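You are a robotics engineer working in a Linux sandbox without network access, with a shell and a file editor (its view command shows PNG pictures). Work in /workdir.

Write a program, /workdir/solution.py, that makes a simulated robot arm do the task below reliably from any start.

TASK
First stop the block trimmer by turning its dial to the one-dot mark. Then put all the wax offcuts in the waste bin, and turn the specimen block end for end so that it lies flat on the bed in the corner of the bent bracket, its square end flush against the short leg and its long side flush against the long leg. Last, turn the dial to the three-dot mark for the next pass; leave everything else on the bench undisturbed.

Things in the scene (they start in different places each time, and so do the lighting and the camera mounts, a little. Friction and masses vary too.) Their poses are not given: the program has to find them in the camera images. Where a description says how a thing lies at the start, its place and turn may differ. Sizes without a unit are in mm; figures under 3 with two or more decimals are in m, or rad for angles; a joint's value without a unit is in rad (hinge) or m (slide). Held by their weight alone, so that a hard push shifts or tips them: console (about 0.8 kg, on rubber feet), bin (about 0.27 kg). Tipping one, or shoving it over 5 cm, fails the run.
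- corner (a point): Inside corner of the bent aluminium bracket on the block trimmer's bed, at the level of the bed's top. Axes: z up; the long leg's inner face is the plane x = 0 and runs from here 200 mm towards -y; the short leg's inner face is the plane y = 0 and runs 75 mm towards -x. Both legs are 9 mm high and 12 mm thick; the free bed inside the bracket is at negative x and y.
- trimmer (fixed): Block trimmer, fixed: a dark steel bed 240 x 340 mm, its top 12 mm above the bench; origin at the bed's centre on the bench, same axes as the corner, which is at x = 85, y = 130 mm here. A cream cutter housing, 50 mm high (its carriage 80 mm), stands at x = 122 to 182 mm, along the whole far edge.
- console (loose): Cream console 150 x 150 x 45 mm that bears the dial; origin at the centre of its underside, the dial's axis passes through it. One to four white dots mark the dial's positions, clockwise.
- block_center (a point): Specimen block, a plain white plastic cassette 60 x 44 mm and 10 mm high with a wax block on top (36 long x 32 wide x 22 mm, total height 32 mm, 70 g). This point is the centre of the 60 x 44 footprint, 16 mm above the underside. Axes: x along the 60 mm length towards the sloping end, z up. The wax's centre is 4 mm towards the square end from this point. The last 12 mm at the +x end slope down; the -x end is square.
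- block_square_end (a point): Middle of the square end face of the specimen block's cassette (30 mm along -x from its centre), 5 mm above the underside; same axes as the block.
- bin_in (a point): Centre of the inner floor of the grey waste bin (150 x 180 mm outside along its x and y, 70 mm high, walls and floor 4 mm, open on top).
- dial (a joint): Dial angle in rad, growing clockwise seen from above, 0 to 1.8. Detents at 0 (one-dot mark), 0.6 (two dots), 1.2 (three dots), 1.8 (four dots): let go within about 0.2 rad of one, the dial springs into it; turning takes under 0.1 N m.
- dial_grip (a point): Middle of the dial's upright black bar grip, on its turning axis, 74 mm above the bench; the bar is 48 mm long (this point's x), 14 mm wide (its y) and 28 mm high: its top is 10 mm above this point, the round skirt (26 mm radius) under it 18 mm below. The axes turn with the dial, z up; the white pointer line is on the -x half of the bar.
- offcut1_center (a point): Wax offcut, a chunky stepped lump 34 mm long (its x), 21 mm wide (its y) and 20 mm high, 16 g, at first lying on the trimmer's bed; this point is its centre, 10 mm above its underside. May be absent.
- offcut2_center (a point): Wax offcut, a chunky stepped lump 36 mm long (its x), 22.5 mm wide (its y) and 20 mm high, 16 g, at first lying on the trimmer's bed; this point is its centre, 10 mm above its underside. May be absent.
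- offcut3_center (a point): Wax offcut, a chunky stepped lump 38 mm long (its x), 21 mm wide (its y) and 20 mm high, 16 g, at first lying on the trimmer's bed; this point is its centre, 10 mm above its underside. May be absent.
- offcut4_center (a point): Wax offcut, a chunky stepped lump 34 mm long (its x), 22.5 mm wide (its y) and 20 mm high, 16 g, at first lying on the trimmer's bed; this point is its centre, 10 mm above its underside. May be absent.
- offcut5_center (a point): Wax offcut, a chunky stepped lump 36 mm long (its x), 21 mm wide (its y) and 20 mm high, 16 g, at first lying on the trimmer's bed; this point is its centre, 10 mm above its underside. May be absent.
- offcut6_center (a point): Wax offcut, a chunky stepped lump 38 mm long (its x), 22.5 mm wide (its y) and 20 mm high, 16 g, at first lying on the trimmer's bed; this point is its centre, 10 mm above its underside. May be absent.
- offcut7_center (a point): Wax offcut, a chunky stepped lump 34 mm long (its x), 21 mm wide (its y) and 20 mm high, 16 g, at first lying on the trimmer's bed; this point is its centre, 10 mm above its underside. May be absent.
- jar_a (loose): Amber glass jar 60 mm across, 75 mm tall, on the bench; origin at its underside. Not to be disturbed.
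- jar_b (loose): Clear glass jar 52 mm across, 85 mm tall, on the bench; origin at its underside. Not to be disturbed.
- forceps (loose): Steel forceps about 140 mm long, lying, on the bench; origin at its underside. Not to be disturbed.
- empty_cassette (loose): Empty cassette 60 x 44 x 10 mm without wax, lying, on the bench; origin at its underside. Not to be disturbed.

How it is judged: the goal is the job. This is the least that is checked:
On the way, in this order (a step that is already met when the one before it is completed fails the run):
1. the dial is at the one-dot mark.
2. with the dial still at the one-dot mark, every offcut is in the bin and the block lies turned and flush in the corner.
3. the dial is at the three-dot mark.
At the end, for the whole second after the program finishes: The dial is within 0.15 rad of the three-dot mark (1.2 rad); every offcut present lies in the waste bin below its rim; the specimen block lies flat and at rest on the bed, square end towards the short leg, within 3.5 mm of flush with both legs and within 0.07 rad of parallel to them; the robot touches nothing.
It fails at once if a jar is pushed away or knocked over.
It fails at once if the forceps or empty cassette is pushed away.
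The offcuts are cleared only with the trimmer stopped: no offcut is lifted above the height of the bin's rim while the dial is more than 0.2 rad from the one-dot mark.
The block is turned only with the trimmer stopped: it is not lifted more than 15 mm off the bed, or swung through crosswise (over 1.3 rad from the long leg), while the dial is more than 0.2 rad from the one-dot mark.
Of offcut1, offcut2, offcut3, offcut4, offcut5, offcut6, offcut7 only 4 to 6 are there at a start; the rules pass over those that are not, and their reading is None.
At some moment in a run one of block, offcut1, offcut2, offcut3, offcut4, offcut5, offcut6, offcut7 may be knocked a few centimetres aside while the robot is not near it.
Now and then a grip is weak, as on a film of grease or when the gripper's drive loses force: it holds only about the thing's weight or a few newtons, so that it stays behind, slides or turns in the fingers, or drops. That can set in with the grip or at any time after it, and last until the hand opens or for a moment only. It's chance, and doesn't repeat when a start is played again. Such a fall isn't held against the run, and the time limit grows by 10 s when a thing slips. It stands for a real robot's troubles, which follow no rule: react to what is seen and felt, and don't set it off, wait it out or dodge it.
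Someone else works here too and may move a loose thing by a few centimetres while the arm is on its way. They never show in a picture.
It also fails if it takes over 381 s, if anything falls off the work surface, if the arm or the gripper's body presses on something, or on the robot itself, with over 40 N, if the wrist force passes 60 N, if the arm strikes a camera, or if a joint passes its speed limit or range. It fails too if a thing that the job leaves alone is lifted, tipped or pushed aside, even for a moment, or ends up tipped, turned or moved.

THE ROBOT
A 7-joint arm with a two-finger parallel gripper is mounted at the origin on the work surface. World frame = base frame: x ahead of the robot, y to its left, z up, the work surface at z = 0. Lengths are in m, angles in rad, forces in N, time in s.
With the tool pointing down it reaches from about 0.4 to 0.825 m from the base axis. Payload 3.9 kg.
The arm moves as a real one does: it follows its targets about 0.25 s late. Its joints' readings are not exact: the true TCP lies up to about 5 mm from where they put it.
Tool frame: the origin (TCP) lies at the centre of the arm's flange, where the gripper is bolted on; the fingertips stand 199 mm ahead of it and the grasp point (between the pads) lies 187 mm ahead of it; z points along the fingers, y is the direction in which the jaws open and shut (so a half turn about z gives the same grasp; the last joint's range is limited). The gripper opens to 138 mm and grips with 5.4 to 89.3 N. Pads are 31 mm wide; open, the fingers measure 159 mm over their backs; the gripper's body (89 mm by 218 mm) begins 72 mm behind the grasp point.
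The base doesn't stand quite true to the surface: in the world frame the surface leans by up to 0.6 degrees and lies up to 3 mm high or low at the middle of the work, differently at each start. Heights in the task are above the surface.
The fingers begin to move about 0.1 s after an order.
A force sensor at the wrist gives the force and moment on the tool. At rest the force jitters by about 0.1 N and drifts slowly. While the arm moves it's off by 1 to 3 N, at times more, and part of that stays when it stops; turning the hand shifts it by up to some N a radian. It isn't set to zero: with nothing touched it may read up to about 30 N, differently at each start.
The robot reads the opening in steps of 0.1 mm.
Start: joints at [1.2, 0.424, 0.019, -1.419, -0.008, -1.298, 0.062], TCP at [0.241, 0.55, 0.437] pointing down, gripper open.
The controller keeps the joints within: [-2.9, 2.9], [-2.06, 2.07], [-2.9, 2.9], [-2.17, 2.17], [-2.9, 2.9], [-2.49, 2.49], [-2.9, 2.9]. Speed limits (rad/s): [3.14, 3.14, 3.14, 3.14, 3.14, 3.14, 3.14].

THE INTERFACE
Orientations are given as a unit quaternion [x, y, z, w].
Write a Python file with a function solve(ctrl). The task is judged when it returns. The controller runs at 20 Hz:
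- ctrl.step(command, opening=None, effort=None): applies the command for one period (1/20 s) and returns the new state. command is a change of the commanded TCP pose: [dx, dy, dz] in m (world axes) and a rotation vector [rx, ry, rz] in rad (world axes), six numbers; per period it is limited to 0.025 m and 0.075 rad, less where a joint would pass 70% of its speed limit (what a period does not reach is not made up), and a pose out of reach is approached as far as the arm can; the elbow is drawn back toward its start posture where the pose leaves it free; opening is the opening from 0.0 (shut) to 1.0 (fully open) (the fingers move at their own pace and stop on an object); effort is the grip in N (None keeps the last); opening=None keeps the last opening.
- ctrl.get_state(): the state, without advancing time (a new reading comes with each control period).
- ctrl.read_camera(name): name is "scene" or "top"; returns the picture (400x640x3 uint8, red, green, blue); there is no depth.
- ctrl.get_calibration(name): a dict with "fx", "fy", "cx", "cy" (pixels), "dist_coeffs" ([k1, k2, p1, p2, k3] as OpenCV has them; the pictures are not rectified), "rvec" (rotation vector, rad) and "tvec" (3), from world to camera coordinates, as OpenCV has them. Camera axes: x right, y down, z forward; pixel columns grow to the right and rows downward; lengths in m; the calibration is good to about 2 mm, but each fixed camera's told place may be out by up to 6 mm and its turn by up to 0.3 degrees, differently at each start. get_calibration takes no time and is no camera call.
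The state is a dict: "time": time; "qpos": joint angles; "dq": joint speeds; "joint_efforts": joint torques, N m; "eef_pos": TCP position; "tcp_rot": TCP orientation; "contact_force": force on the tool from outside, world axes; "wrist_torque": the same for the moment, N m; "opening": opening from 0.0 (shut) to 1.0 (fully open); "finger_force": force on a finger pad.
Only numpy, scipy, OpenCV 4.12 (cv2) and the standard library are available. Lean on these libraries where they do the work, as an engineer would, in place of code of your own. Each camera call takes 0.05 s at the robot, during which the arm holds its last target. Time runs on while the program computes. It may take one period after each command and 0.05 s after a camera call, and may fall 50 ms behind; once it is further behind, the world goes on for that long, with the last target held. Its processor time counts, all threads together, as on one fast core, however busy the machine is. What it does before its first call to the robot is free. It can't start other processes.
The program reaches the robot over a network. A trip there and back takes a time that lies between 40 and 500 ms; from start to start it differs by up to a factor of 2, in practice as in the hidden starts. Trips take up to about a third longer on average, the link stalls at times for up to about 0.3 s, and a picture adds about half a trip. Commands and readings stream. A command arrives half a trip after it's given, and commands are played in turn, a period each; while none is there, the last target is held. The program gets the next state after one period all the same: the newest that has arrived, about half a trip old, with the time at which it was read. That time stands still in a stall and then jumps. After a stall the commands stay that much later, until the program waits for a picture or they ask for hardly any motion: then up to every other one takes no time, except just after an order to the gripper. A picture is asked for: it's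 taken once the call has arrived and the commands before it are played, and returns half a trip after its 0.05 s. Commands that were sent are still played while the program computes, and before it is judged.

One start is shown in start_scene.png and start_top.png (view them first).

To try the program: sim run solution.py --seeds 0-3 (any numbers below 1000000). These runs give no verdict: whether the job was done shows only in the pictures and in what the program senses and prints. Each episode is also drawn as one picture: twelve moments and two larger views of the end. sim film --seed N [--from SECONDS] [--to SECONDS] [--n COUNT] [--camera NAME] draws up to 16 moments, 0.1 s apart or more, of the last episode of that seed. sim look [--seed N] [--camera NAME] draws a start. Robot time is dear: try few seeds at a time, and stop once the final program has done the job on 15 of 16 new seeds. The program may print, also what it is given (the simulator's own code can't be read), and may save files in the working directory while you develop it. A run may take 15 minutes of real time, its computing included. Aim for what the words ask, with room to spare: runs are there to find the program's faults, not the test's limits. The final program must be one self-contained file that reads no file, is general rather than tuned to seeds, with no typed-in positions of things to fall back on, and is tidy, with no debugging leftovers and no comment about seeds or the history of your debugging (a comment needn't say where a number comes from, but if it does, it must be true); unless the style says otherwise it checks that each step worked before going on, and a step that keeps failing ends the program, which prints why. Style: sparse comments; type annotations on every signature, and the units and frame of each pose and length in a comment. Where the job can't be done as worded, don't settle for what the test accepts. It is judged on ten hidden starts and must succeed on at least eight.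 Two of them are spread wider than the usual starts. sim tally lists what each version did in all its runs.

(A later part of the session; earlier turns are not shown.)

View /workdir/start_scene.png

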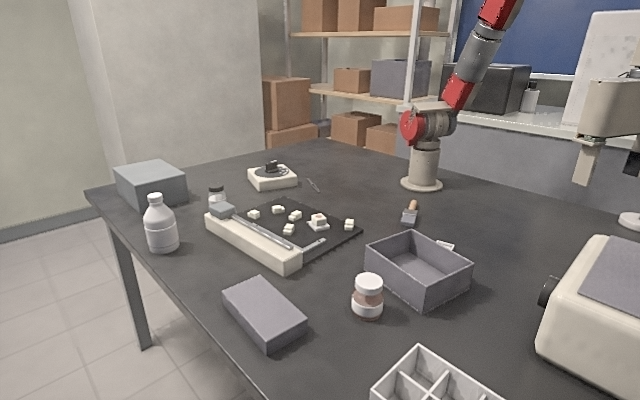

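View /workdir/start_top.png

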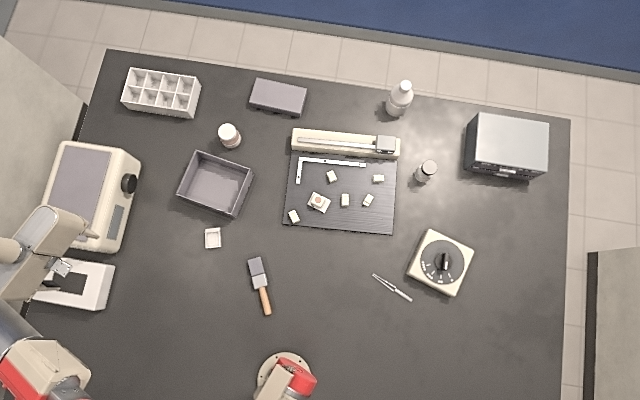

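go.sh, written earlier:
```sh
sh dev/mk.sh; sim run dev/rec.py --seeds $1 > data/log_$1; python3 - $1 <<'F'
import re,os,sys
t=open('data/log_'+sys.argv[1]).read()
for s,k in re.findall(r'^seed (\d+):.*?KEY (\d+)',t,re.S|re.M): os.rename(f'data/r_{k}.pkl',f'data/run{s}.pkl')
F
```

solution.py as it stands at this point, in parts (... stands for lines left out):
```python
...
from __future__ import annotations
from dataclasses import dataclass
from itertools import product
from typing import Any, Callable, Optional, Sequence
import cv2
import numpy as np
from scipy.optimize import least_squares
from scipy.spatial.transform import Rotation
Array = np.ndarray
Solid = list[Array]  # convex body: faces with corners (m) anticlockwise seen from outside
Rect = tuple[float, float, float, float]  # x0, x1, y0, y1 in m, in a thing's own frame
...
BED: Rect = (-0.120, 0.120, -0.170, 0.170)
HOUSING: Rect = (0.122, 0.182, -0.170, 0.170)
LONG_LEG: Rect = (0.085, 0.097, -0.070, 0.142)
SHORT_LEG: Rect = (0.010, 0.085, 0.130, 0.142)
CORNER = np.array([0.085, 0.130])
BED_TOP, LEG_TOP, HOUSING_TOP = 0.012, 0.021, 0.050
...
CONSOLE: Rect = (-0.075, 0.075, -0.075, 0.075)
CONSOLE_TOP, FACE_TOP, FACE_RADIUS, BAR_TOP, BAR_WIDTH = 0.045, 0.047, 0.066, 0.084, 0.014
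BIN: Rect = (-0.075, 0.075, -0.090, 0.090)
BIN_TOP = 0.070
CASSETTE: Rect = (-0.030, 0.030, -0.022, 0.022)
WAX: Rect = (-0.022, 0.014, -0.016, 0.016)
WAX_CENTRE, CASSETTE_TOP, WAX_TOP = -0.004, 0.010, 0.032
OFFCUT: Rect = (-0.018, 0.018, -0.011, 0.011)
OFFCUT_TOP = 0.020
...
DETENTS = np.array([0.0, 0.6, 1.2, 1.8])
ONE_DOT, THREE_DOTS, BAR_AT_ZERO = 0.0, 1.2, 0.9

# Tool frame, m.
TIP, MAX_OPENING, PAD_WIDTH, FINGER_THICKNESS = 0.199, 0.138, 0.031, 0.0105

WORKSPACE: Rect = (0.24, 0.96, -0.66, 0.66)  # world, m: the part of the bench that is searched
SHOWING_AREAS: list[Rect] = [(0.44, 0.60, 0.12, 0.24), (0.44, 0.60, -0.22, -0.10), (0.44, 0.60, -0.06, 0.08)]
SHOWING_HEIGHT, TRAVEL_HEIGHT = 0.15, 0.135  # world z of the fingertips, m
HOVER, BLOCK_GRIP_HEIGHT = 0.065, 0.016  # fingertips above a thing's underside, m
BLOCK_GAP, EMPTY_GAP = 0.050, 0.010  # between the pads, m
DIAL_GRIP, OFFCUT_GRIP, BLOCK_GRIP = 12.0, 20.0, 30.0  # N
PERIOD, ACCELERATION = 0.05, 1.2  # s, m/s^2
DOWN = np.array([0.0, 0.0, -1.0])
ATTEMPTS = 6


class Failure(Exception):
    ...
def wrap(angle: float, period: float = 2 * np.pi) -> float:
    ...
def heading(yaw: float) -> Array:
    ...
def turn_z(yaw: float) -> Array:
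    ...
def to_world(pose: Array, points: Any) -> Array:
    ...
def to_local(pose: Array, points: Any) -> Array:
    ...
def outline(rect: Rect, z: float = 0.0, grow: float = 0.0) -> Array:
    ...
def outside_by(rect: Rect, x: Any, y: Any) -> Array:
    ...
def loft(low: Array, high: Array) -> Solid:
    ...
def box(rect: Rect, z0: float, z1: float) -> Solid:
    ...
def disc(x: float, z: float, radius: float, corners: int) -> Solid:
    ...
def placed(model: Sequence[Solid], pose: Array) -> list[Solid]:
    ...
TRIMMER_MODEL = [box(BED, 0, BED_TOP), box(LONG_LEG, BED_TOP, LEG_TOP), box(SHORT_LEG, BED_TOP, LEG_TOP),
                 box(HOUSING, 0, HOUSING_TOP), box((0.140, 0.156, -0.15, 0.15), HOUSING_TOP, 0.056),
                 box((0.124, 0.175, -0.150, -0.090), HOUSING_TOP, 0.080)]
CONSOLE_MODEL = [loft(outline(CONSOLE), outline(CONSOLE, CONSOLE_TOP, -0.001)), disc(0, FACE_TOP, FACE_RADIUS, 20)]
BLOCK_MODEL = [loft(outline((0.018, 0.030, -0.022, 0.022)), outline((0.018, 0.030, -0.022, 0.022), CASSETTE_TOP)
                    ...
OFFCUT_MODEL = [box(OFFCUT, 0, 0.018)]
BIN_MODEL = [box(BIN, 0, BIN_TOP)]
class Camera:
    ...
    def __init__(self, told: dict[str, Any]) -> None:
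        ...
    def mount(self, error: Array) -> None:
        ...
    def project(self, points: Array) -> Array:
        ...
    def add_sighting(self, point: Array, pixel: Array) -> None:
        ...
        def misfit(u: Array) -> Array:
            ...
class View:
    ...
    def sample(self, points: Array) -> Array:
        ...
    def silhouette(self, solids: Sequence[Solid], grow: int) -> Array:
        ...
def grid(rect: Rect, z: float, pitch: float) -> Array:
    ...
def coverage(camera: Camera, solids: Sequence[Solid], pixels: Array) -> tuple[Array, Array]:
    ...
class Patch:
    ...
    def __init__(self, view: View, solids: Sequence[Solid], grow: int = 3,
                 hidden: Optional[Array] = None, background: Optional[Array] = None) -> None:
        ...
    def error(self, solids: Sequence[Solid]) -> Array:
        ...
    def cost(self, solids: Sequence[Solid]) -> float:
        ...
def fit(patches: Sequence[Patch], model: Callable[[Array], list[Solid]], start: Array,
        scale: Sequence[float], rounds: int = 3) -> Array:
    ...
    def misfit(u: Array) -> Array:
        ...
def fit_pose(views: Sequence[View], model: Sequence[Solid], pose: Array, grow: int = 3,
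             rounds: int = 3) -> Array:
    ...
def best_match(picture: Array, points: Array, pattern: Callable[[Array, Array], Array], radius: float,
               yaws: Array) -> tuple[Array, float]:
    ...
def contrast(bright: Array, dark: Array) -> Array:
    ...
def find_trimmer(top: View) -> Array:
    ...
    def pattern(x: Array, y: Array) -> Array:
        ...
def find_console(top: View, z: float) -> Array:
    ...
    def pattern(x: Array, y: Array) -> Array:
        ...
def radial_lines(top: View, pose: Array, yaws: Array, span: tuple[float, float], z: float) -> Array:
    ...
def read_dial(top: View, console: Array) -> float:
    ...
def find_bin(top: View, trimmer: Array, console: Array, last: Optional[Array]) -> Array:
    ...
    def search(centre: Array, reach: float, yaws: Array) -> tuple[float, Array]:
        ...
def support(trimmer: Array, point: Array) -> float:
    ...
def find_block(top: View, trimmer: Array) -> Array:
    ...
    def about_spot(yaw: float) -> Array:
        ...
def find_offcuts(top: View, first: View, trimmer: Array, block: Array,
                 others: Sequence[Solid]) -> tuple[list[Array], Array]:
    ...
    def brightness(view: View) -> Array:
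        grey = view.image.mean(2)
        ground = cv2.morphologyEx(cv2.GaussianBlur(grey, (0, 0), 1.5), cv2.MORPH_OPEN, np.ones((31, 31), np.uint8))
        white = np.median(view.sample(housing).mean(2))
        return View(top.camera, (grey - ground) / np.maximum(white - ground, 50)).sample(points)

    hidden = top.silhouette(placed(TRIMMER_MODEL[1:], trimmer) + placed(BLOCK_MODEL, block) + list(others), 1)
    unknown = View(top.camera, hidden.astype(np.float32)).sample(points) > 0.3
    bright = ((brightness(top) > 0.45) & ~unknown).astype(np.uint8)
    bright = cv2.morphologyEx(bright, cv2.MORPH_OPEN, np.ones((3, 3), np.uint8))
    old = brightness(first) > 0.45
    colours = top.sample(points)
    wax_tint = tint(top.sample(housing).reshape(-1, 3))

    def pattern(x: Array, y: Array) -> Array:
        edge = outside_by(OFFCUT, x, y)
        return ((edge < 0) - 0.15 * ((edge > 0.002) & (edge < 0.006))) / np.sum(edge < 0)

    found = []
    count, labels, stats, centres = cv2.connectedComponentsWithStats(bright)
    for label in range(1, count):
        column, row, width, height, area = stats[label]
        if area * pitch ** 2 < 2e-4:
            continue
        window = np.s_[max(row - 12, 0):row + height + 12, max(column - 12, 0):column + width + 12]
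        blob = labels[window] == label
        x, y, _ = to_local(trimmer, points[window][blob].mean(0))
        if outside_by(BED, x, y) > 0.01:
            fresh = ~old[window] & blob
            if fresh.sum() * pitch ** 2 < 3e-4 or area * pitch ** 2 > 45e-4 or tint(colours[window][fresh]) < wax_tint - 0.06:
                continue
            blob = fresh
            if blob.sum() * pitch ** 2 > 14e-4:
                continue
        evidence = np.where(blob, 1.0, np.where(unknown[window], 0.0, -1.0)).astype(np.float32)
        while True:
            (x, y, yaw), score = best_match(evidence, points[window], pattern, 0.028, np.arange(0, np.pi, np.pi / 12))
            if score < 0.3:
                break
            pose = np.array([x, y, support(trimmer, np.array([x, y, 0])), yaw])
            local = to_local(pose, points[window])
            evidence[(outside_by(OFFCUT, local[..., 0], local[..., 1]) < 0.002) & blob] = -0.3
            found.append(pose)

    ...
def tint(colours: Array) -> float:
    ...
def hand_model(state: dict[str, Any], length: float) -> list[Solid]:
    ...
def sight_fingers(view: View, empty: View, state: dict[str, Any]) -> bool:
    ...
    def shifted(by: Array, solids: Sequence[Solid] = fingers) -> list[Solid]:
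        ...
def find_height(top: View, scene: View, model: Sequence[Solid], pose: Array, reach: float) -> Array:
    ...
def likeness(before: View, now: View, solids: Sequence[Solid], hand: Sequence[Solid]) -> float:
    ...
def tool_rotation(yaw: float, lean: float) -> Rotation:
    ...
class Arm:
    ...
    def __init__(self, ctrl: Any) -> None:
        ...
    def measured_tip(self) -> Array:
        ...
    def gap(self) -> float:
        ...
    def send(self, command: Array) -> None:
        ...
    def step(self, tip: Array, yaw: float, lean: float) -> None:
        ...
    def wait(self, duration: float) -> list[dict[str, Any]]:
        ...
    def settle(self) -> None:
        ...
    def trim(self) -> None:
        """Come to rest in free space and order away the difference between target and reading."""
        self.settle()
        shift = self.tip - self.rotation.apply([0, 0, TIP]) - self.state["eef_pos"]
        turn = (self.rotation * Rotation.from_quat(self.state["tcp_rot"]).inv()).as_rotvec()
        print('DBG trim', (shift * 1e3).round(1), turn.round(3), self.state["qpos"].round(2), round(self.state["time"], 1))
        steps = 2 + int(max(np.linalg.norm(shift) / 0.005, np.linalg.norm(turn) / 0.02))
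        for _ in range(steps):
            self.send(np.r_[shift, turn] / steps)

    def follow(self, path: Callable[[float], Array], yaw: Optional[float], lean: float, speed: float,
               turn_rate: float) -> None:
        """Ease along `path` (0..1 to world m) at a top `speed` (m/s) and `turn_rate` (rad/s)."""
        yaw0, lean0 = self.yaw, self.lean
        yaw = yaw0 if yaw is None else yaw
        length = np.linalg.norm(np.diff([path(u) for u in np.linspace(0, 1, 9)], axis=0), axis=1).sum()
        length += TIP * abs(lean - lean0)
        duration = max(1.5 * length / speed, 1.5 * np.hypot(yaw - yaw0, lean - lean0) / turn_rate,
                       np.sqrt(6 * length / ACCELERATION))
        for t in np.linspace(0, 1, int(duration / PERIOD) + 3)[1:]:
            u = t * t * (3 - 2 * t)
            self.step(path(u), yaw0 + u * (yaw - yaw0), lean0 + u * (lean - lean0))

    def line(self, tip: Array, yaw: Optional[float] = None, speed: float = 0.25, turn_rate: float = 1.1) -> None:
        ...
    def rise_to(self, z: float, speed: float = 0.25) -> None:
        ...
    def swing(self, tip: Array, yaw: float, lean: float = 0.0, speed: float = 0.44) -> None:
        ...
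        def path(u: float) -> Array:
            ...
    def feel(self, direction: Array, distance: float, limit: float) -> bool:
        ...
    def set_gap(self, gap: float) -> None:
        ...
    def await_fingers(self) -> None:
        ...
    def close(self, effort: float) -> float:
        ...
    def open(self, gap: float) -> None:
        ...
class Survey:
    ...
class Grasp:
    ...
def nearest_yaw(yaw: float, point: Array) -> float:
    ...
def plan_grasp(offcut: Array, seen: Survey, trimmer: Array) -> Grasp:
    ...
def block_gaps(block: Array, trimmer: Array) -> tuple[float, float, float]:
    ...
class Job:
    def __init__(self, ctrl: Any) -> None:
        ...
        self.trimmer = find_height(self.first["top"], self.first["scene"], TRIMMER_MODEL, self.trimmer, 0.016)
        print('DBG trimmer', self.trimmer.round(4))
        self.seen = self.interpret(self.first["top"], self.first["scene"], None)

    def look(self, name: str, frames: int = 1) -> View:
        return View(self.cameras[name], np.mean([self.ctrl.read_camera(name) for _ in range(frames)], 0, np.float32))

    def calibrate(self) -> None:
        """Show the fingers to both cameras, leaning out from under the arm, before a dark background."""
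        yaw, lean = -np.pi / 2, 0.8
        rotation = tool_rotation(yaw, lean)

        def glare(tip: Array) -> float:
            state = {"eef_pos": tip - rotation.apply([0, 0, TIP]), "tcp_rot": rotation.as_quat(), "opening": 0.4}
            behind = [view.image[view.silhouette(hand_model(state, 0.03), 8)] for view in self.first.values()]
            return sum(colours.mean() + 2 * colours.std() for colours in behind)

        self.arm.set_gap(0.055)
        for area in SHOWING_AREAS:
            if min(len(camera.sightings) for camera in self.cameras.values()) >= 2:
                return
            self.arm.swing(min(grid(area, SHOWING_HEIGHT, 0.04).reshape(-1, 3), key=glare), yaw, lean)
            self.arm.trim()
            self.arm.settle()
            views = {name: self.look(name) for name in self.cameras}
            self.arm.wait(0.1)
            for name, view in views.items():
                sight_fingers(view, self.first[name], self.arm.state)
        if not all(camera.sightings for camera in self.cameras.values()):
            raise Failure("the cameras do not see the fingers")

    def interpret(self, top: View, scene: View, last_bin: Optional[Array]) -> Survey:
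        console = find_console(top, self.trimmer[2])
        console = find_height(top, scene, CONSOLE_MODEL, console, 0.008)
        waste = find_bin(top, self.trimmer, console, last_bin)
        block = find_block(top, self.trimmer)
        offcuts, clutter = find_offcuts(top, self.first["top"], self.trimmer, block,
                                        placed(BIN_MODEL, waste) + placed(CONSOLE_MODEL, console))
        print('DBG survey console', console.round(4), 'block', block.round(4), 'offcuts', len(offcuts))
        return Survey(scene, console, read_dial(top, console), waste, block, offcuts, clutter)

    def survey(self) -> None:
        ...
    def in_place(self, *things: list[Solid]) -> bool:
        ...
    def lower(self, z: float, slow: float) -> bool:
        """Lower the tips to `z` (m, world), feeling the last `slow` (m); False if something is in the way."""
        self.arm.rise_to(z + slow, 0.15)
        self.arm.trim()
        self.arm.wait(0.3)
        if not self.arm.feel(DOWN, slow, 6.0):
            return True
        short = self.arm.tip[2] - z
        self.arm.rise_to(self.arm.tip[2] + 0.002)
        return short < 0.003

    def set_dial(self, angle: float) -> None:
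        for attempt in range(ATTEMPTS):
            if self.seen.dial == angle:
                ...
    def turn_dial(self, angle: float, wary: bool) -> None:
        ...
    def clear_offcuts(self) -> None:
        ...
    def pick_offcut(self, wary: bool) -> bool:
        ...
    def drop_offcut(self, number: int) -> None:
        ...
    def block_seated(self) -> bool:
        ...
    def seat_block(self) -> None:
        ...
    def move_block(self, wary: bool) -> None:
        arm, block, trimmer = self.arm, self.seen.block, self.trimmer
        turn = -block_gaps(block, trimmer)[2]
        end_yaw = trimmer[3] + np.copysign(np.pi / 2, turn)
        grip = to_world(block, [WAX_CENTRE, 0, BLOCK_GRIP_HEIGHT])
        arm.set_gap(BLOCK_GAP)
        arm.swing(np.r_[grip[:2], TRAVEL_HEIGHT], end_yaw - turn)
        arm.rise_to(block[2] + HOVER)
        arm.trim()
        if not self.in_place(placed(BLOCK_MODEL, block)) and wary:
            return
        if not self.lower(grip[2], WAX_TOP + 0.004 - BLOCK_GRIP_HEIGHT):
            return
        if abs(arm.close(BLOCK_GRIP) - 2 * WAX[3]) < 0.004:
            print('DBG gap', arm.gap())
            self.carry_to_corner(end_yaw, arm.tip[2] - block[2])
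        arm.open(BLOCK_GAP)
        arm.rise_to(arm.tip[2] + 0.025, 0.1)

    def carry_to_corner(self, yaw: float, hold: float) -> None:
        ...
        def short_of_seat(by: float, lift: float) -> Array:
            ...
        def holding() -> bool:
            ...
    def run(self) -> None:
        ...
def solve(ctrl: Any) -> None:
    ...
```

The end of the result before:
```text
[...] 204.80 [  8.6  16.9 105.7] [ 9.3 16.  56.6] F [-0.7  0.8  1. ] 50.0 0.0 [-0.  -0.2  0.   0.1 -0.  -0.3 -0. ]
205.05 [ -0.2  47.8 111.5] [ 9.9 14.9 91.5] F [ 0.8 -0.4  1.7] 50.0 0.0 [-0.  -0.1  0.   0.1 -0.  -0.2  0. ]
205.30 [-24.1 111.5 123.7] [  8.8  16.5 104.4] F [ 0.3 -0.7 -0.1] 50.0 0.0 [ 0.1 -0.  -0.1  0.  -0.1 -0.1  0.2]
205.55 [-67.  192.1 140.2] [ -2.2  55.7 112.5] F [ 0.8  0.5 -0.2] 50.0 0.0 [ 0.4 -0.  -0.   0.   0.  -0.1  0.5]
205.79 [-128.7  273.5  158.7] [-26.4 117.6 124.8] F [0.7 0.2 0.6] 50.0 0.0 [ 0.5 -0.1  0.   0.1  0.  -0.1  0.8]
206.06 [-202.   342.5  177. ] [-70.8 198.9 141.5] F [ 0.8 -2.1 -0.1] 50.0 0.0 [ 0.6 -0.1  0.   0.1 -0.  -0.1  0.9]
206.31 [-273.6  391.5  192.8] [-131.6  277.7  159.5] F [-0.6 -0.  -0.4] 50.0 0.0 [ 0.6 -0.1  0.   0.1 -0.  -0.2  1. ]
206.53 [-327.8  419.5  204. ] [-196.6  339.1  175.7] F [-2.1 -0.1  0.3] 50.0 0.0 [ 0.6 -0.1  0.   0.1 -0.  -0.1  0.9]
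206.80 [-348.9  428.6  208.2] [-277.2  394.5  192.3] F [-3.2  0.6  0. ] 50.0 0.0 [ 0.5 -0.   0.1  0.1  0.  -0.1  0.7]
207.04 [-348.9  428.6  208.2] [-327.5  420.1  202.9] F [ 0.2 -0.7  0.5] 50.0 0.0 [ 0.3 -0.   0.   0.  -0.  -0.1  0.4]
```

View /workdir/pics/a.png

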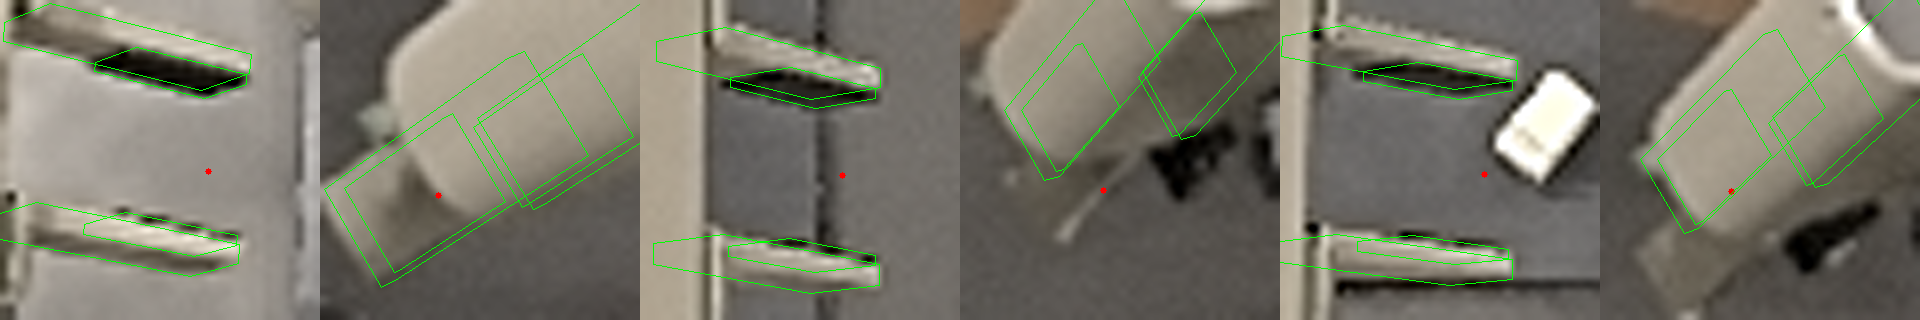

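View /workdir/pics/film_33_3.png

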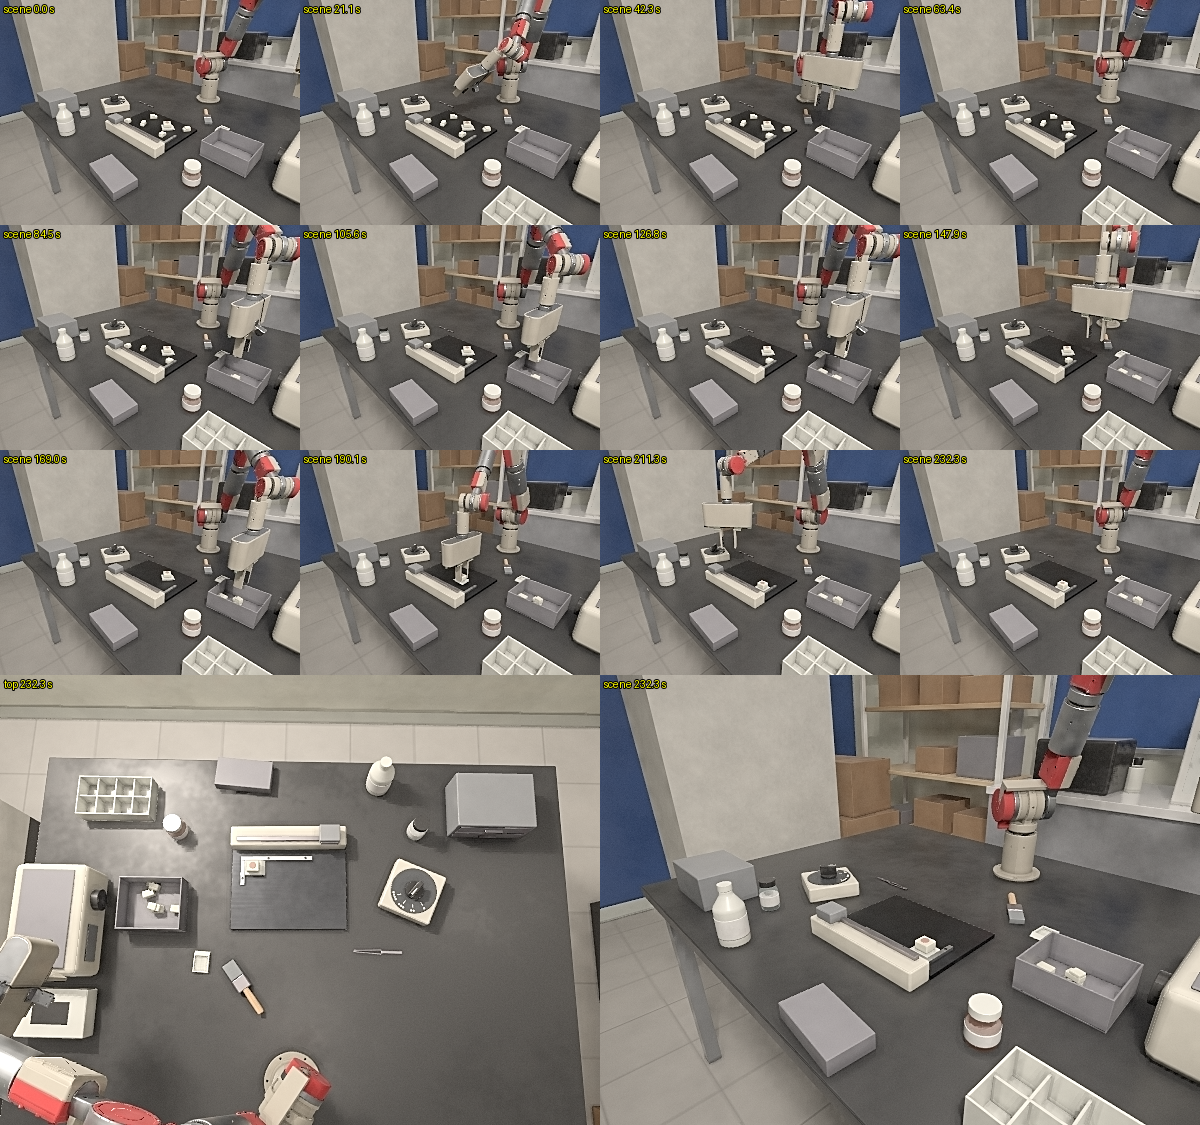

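```bash
cd /workdir; cat > dev/ed.py <<'E'
class Ed:
    def __init__(s): s.t=open('/workdir/solution.py').read()
    def rep(s,a,b):
        assert s.t.count(a)==1,(s.t.count(a),a)
        s.t=s.t.replace(a,b)
    def between(s,a,b,new):
        i=s.t.index(a);j=s.t.index(b,i);s.t=s.t[:i]+new+s.t[j:]
    def save(s): open('/workdir/solution.py','w').write(s.t)
E
python3 - <<'E'
import sys;sys.path.insert(0,'dev')
from ed import Ed
e=Ed()
e.rep("cv2.GaussianBlur(grey, (0, 0), 1.5), cv2.MORPH_OPEN, np.ones((31, 31), np.uint8))","cv2.GaussianBlur(grey, (0, 0), 1.2), cv2.MORPH_OPEN, np.ones((15, 15), np.uint8))")
e.rep("            found.append(pose)\n","""            edge = outside_by(OFFCUT, local[..., 0], local[..., 1])
            inside = colours[window][(edge < -0.002) & ~unknown[window]]
            around = colours[window][(edge > 0.004) & (edge < 0.012) & ~unknown[window]]
            print('DBG cand', round(score, 2), round(inside.mean() / colours_white, 2), round(np.median(inside.mean(1)) - np.median(around.mean(1))), round(tint(inside) - wax_tint, 3), round(tint(inside) - tint(around), 3))
            found.append(pose)
""")
e.rep("    wax_tint =","    colours_white = top.sample(housing).mean()\n    wax_tint =")
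e.between("    def calibrate","    def interpret",'''    def calibrate(self) -> None:
        """Show the fingers to the scene camera upright, and to the top camera leaning out from under the arm."""
        self.arm.set_gap(0.055)
        place = self.cameras["scene"].place
        facing = np.arctan2(place[1], place[0] - 0.5) - 0.4
        self.show_fingers("scene", facing, 0.0, [SHOWING_AREAS[i] for i in (2, 0, 1)], 1)
        self.show_fingers("top", -np.pi / 2, 0.8, SHOWING_AREAS, 2)

    def show_fingers(self, name: str, yaw: float, lean: float, areas: Sequence[Rect], wanted: int) -> None:
        """Get `wanted` sightings, each before the darkest, plainest background of a world area (m)."""
        empty, rotation = self.first[name], tool_rotation(yaw, lean)

        def glare(tip: Array) -> float:
            state = {"eef_pos": tip - rotation.apply([0, 0, TIP]), "tcp_rot": rotation.as_quat(), "opening": 0.4}
            behind = empty.image[empty.silhouette(hand_model(state, 0.03), 8)]
            return behind.mean() + 2 * behind.std()

        for area in areas:
            self.arm.swing(min(grid(area, TRAVEL_HEIGHT, 0.04).reshape(-1, 3), key=glare), yaw, lean)
            self.arm.trim()
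            self.arm.settle()
            view = self.look(name)
            self.arm.wait(0.1)
            sight_fingers(view, empty, self.arm.state)
            if len(view.camera.sightings) >= wanted:
                return
        if not empty.camera.sightings:
            raise Failure(f"the {name} camera does not see the fingers")

''')
e.rep("SHOWING_HEIGHT, TRAVEL_HEIGHT = 0.15, 0.135","TRAVEL_HEIGHT = 0.135")
e.rep("        console = find_height(top, scene, CONSOLE_MODEL, console, 0.008)\n","")
e.rep('''        steps = 2 + int(''','''        if np.linalg.norm(shift) < 0.0035 and np.linalg.norm(turn) < 0.008:
            shift, turn = 0.3 * shift, 0.3 * turn  # mostly joint friction, which passes
        steps = 2 + int(''')
e.rep('''        length = np.linalg.norm(np.diff([path(u) for u in np.linspace(0, 1, 9)], axis=0), axis=1).sum()
        length += TIP * abs(lean - lean0)
        duration = max(1.5 * length / speed, 1.5 * np.hypot(yaw - yaw0, lean - lean0) / turn_rate,
                       np.sqrt(6 * length / ACCELERATION))
''','''        points = np.array([path(u) for u in np.linspace(0, 1, 9)])
        length = np.linalg.norm(np.diff(points, axis=0), axis=1).sum() + TIP * abs(lean - lean0)
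        bearings = np.arctan2(points[:, 1], points[:, 0])
        turn = max(np.hypot(yaw - yaw0, 2 * (lean - lean0)), 0.75 * abs(yaw - yaw0 - bearings[-1] + bearings[0]))
        duration = max(1.5 * length / speed, 1.5 * turn / turn_rate, np.sqrt(6 * length / ACCELERATION))
''')
e.rep('''        self.arm.trim()
        self.arm.wait(0.3)
''','''        self.arm.wait(0.2 + self.arm.delay)
''')
e.rep("DIAL_GRIP, OFFCUT_GRIP, BLOCK_GRIP = 12.0","DIAL_GRIP, OFFCUT_GRIP, BLOCK_GRIP = 8.0")
e.rep("self.carry_to_corner(end_yaw, arm.tip[2] - block[2])","self.carry_to_corner(end_yaw, arm.measured_tip()[2] - block[2])")
e.between("        arm.trim()\n        arm.settle()\n        if not holding","    def run",'''        arm.trim()
        if not holding():
            return
        arm.feel(DOWN, 0.012, 3.0)
        arm.rise_to(arm.tip[2] + 0.003)
        for direction in (heading(trimmer[3]), heading(trimmer[3] + np.pi / 2)):
            arm.settle()
            arm.feel(direction, 0.021, 3.0)
        arm.rise_to(arm.tip[2] - 0.003)
        arm.settle()

''')
e.save()
E
export OMP_NUM_THREADS=1 OPENBLAS_NUM_THREADS=1; python3 dev/tp.py solution 0 30 > data/tp; grep -v DBG data/tp | awk '{print $1, $(NF-5),$(NF-6)}' | paste -s; grep cand data/tp | awk '{print $3,$4,$5,$6,$7}' > data/c; python3 -c "
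import numpy as np;a=np.loadtxt('data/c');print(np.percentile(a,[0,2,10,50,100],0));print(a[np.argsort(a[:,2])[:6]])"; time sh dev/go.sh 20-23; grep -v -E "DBG (cand|bin|block|trim |dial -|grasp|survey)" data/log_20-23
```

```text
0 6 -0.25]	1 6 0.05]	2 6 -0.19]	3 5 0.01]	4 4 -0.04]	5 6 -0.16]	6 6 0.18]	7 5 -0.08]	8 5 -0.12]	9 4 ]	10 [0.33 4	11 6 0.01]	12 4 0.03]	13 4 0.14]	14 5 -0.22]	15 6 ]	16 4 0.12]	17 4 0.06]	18 5 0.12]	19 6 ]	20 6 -0.12]	21 6 0.06]	22 6 -0.24]	23 [0.38 4	24 6 -0.05]	25 [0.31 4	26 6 -0.05]	27 [0.33 4	28 [0.32 4	29 4 0.08]
[[ 4.10e-01  8.60e-01  3.10e+01 -7.40e-02 -4.20e-02]
 [ 8.00e-01  9.50e-01  9.70e+01 -6.80e-02 -3.90e-02]
 [ 8.80e-01  9.70e-01  1.17e+02 -6.10e-02 -2.10e-02]
 [ 1.01e+00  1.01e+00  1.39e+02 -4.00e-02  1.00e-02]
 [ 1.11e+00  1.07e+00  1.73e+02 -5.00e-03  5.70e-02]]
[[ 6.20e-01  8.60e-01  3.10e+01 -5.60e-02 -2.90e-02]
 [ 7.10e-01  9.70e-01  9.40e+01 -4.50e-02  1.20e-02]
 [ 8.80e-01  1.00e+00  9.60e+01 -4.50e-02  8.00e-03]
 [ 9.90e-01  1.00e+00  9.70e+01 -1.80e-02  3.80e-02]
 [ 9.00e-01  9.60e-01  9.90e+01 -3.50e-02  2.90e-02]
 [ 9.70e-01  1.03e+00  1.00e+02 -6.50e-02 -1.50e-02]]
seed 20: ran (211.46 s, 5.61 s of it while the program computed)
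  peaks (forces smoothed over 0.04 s; joint_speed as a share of its limit): {'wrist_N': 16.1, 'joint_speed': 0.46}; upsets: ['bin was moved 26 mm at 14.8 s']
  printed:
    KEY 50325
    DBG delay 0.21166000000000001
    DBG fingers [-1.25 -1.25] [-0.84 -1.01] 0.21 0.14
    DBG fingers [2.5 0. ] [ 2.44 -0.16] 0.19 0.19
    DBG fingers [0.   1.25] [0.02 0.74] 0.42 0.26
    DBG trimmer [ 0.6018 -0.0332  0.0018  0.0062]
    DBG dial 1.2 142
    DBG likeness [0.99]
    DBG dial gap 0.013980549498473615 [0.3 1.5 0.5]
    DBG dial gap 0.013980549498473615 [-2. -0. 15.]
    DBG likeness [0.94]
    DBG gap 0.022424247710423024
    DBG likeness [0.86]
    DBG likeness [1.]
    DBG gap 0.020763192324465767
    DBG likeness [0.94]
    DBG likeness [0.95]
    DBG gap 0.02090161360662887
    DBG likeness [0.94]
    DBG likeness [0.98]
    DBG gap 0.02090161360662887
    DBG likeness [0.95]
    DBG dial 0.0 152
    DBG likeness [0.97]
    DBG gap 0.022424247710423024
    DBG likeness [0.94]
    DBG dial 0.0 153
    DBG likeness [0.95]
    DBG gap 0.022424247710423024
    DBG likeness [0.93]
    DBG gaps 143.5 65.3 -0.483
    DBG likeness [0.99]
    DBG gap 0.03197531617967728
    DBG felt [ 0.  0. -1.] 4.4 cmd 11.5 reached 5.4 of 12.0
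    DBG felt [1. 0. 0.] 3.1 cmd 16.2 reached 8.8 of 21.0
    DBG felt [-0.  1.  0.] 3.2 cmd 14.0 reached 8.0 of 21.0
    DBG gaps -0.9 0.1 0.006
    DBG gaps -0.9 0.1 0.006
    DBG likeness [0.98]
    DBG dial gap 0.013980549498473615 [ 0.2 -0.1 -0.1]
    DBG dial gap 0.013980549498473615 [ 0.8 -0.2 14.5]
    DBG dial 1.22 141
    DBG gaps -0.8 0.1 0.006
    Done: offcuts binned, block in the corner, dial at three dots.
seed 21: ran (243.48 s, 7.58 s of it while the program computed)
  peaks (forces smoothed over 0.04 s; joint_speed as a share of its limit): {'wrist_N': 14.01, 'joint_speed': 0.52}; upsets: ['offcut1 knocked at 48.2 s']
  printed:
    KEY 33635
    DBG delay 0.22834
    DBG fingers [ 0.   -1.25] [-0.13 -1.06] 0.3 0.22
    DBG fingers [-1.25 -2.5 ] [-1.43 -2.28] 0.32 0.18
    DBG fingers [0.   1.25] [0.09 1.11] 0.51 0.23
    DBG trimmer [ 6.110e-01 -1.080e-01  5.000e-04 -1.206e-01]
    DBG dial 0.61 116
    DBG likeness [0.99]
    DBG dial gap 0.013980549498473615 [-0.6  0.5  1.9]
    DBG dial gap 0.013980549498473615 [-4.7  0.2 13.2]
    DBG likeness [0.97]
    DBG gap 0.02090161360662887
    DBG likeness [0.9]
    DBG likeness [0.96]
    DBG gap 0.022424247710423024
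    DBG likeness [0.72]
    DBG likeness [1.]
    DBG gap 0.022424247710423024
    DBG likeness [0.85]
    DBG likeness [0.99]
    DBG gap 0.02090161360662887
    DBG likeness [0.92]
    DBG likeness [0.99]
    DBG gap 0.02062477104230266
    DBG likeness [0.9]
    DBG likeness [0.99]
    The offcut stayed behind.
    DBG likeness [0.99]
    The offcut stayed behind.
    DBG likeness [0.99]
    The offcut stayed behind.
    DBG likeness [0.99]
    The offcut stayed behind.
    DBG likeness [0.99]
    The offcut stayed behind.
    DBG likeness [0.98]
    The offcut stayed behind.
    Stopped: 1 offcut(s) cannot be brought to the bin.
seed 22: ran (372.46 s, 8.09 s of it while the program computed)
  peaks (forces smoothed over 0.04 s; joint_speed as a share of its limit): {'wrist_N': 15.76, 'joint_speed': 0.56}
  printed:
    KEY 51228
    DBG delay 0.28666
    DBG fingers [1.25 0.  ] [1.76 0.05] 0.21 0.11
    DBG fingers [1.25 0.  ] [1.37 0.06] 0.31 0.22
    DBG fingers [0.   1.25] [0.09 1.66] 0.56 0.26
    DBG trimmer [ 0.5237  0.0841 -0.0008  0.0528]
    DBG dial 1.22 124
    DBG likeness [0.99]
    DBG dial gap 0.013980549498473615 [-0.2  0.6  0.3]
    DBG dial gap 0.013980549498473615 [-1.7  2.4 15.6]
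    DBG likeness [0.99]
    DBG gap 0.02090161360662887
    DBG likeness [0.91]
    DBG likeness [1.]
    DBG gap 0.02090161360662887
    DBG likeness [0.88]
    DBG likeness [1.]
    DBG gap 0.022285826428259922
    The offcut stayed behind.
    DBG likeness [1.]
    DBG gap 0.022285826428259922
    DBG likeness [0.85]
    DBG likeness [1.]
    DBG gap 0.02090161360662887
    DBG likeness [0.92]
    DBG likeness [1.]
    DBG gap 0.022424247710423024
    DBG likeness [0.92]
    DBG likeness [0.99]
    DBG gap 0.022285826428259922
    DBG likeness [0.92]
    DBG gaps 150.2 57.9 -2.849
    DBG likeness [0.98]
    DBG gap 0.03197531617967728
    DBG felt [ 0.  0. -1.] 3.6 cmd 10.8 reached 6.3 of 12.0
    DBG felt [1.  0.1 0. ] 3.1 cmd 16.9 reached 10.8 of 21.0
    DBG felt [-0.1  1.   0. ] 3.3 cmd 19.4 reached 7.9 of 21.0
    DBG gaps -2.1 1.9 -0.014
    DBG likeness [0.98]
    DBG gap 0.03197531617967728
    DBG felt [ 0.  0. -1.] 5.0 cmd 11.1 reached 5.9 of 12.0
    DBG felt [1.  0.1 0. ] 3.3 cmd 7.6 reached -2.0 of 21.0
    DBG felt [-0.1  1.   0. ] 3.0 cmd 15.5 reached 7.7 of 21.0
    DBG gaps 11.1 2.6 0.017
    DBG likeness [0.98]
    DBG gap 0.03197531617967728
    DBG felt [ 0.  0. -1.] 3.6 cmd 10.4 reached 6.0 of 12.0
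    DBG felt [1.  0.1 0. ] 3.5 cmd 15.1 reached 8.7 of 21.0
    DBG felt [-0.1  1.   0. ] 3.5 cmd 16.5 reached 7.5 of 21.0
    DBG gaps -2.1 1.9 -0.013
    DBG likeness [0.98]
    DBG gap 0.03197531617967728
    DBG felt [ 0.  0. -1.] 4.5 cmd 10.4 reached 6.0 of 12.0
    DBG felt [1.  0.1 0. ] 4.0 cmd 15.1 reached 7.8 of 21.0
    DBG felt [-0.1  1.   0. ] 3.0 cmd 18.0 reached 8.7 of 21.0
    DBG gaps -2.1 1.8 -0.015
    DBG likeness [0.98]
    DBG gap 0.03197531617967728
    DBG felt [ 0.  0. -1.] 5.0 cmd 10.8 reached 6.0 of 12.0
    DBG felt [1.  0.1 0. ] 3.4 cmd 15.1 reached 7.7 of 21.0
    DBG felt [-0.1  1.   0. ] 3.4 cmd 16.9 reached 7.9 of 21.0
    DBG gaps -2.1 1.9 -0.015
    DBG likeness [0.98]
    DBG gap 0.03197531617967728
    DBG felt [ 0.  0. -1.] 5.7 cmd 10.8 reached 5.9 of 12.0
    DBG felt [1.  0.1 0. ] 3.6 cmd 14.4 reached 7.9 of 21.0
    DBG felt [-0.1  1.   0. ] 3.8 cmd 16.9 reached 8.3 of 21.0
    DBG gaps -2.0 1.9 -0.013
    Stopped: the block does not end up flush in the corner.
seed 23: ran (191.11 s, 6.67 s of it while the program computed)
  peaks (forces smoothed over 0.04 s; joint_speed as a share of its limit): {'wrist_N': 19.59, 'joint_speed': 0.61}; upsets: ['bin was moved 27 mm at 3.2 s', 'offcut5 knocked at 34.0 s']
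  printed:
    KEY 43072
    DBG delay 0.28832
    DBG fingers [1.25 0.  ] [ 1.7  -0.15] 0.29 0.09
    DBG fingers [3.75 0.  ] [ 2.41 -0.48] 0.35 0.23
    DBG fingers [-1.25  1.25] [-0.43  1.46] 0.54 0.43
    DBG trimmer [ 0.4549 -0.0421  0.0025 -0.1151]
    DBG dial 1.19 142
    DBG likeness [1.]
    DBG dial gap 0.013980549498473615 [-0.3  0.2  0.4]
    DBG dial gap 0.013980549498473615 [ 1.5  1.6 12.7]
    DBG likeness [1.]
    DBG gap 0.022424247710423024
    DBG likeness [0.95]
    DBG likeness [1.]
    DBG gap 0.02090161360662887
    DBG likeness [0.94]
    DBG likeness [1.]
    DBG gap 0.03571269079808111
    DBG likeness [0.96]
    DBG likeness [1.]
    DBG gap 0.02090161360662887
    DBG likeness [0.95]
    DBG gaps 93.0 70.1 -0.589
    DBG likeness [0.98]
    DBG gap 0.03197531617967728
    DBG felt [ 0.  0. -1.] 3.4 cmd 11.1 reached 6.1 of 12.0
    DBG felt [ 1.  -0.1  0. ] 3.0 cmd 16.5 reached 9.1 of 21.0
    DBG felt [0.1 1.  0. ] 3.0 cmd 17.6 reached 8.4 of 21.0
    DBG gaps -0.8 -0.5 -0.006
    DBG gaps -0.8 -0.5 -0.006
    DBG likeness [0.99]
    DBG dial gap 0.013980549498473615 [-0.4  0.5  1.8]
    DBG dial gap 0.013980549498473615 [-2.  -1.2 13.2]
    DBG dial 1.21 139
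    DBG gaps -0.8 -0.4 -0.001
    Done: offcuts binned, block in the corner, dial at three dots.
seed 20 drawn, picture: /workdir/pics/film_37_20.png
seed 21 drawn, picture: /workdir/pics/film_37_21.png
seed 22 drawn, picture: /workdir/pics/film_37_22.png
seed 23 drawn, picture: /workdir/pics/film_37_23.png
4 run

real	4m59.084s
user	0m0.057s
sys	0m0.010s
```

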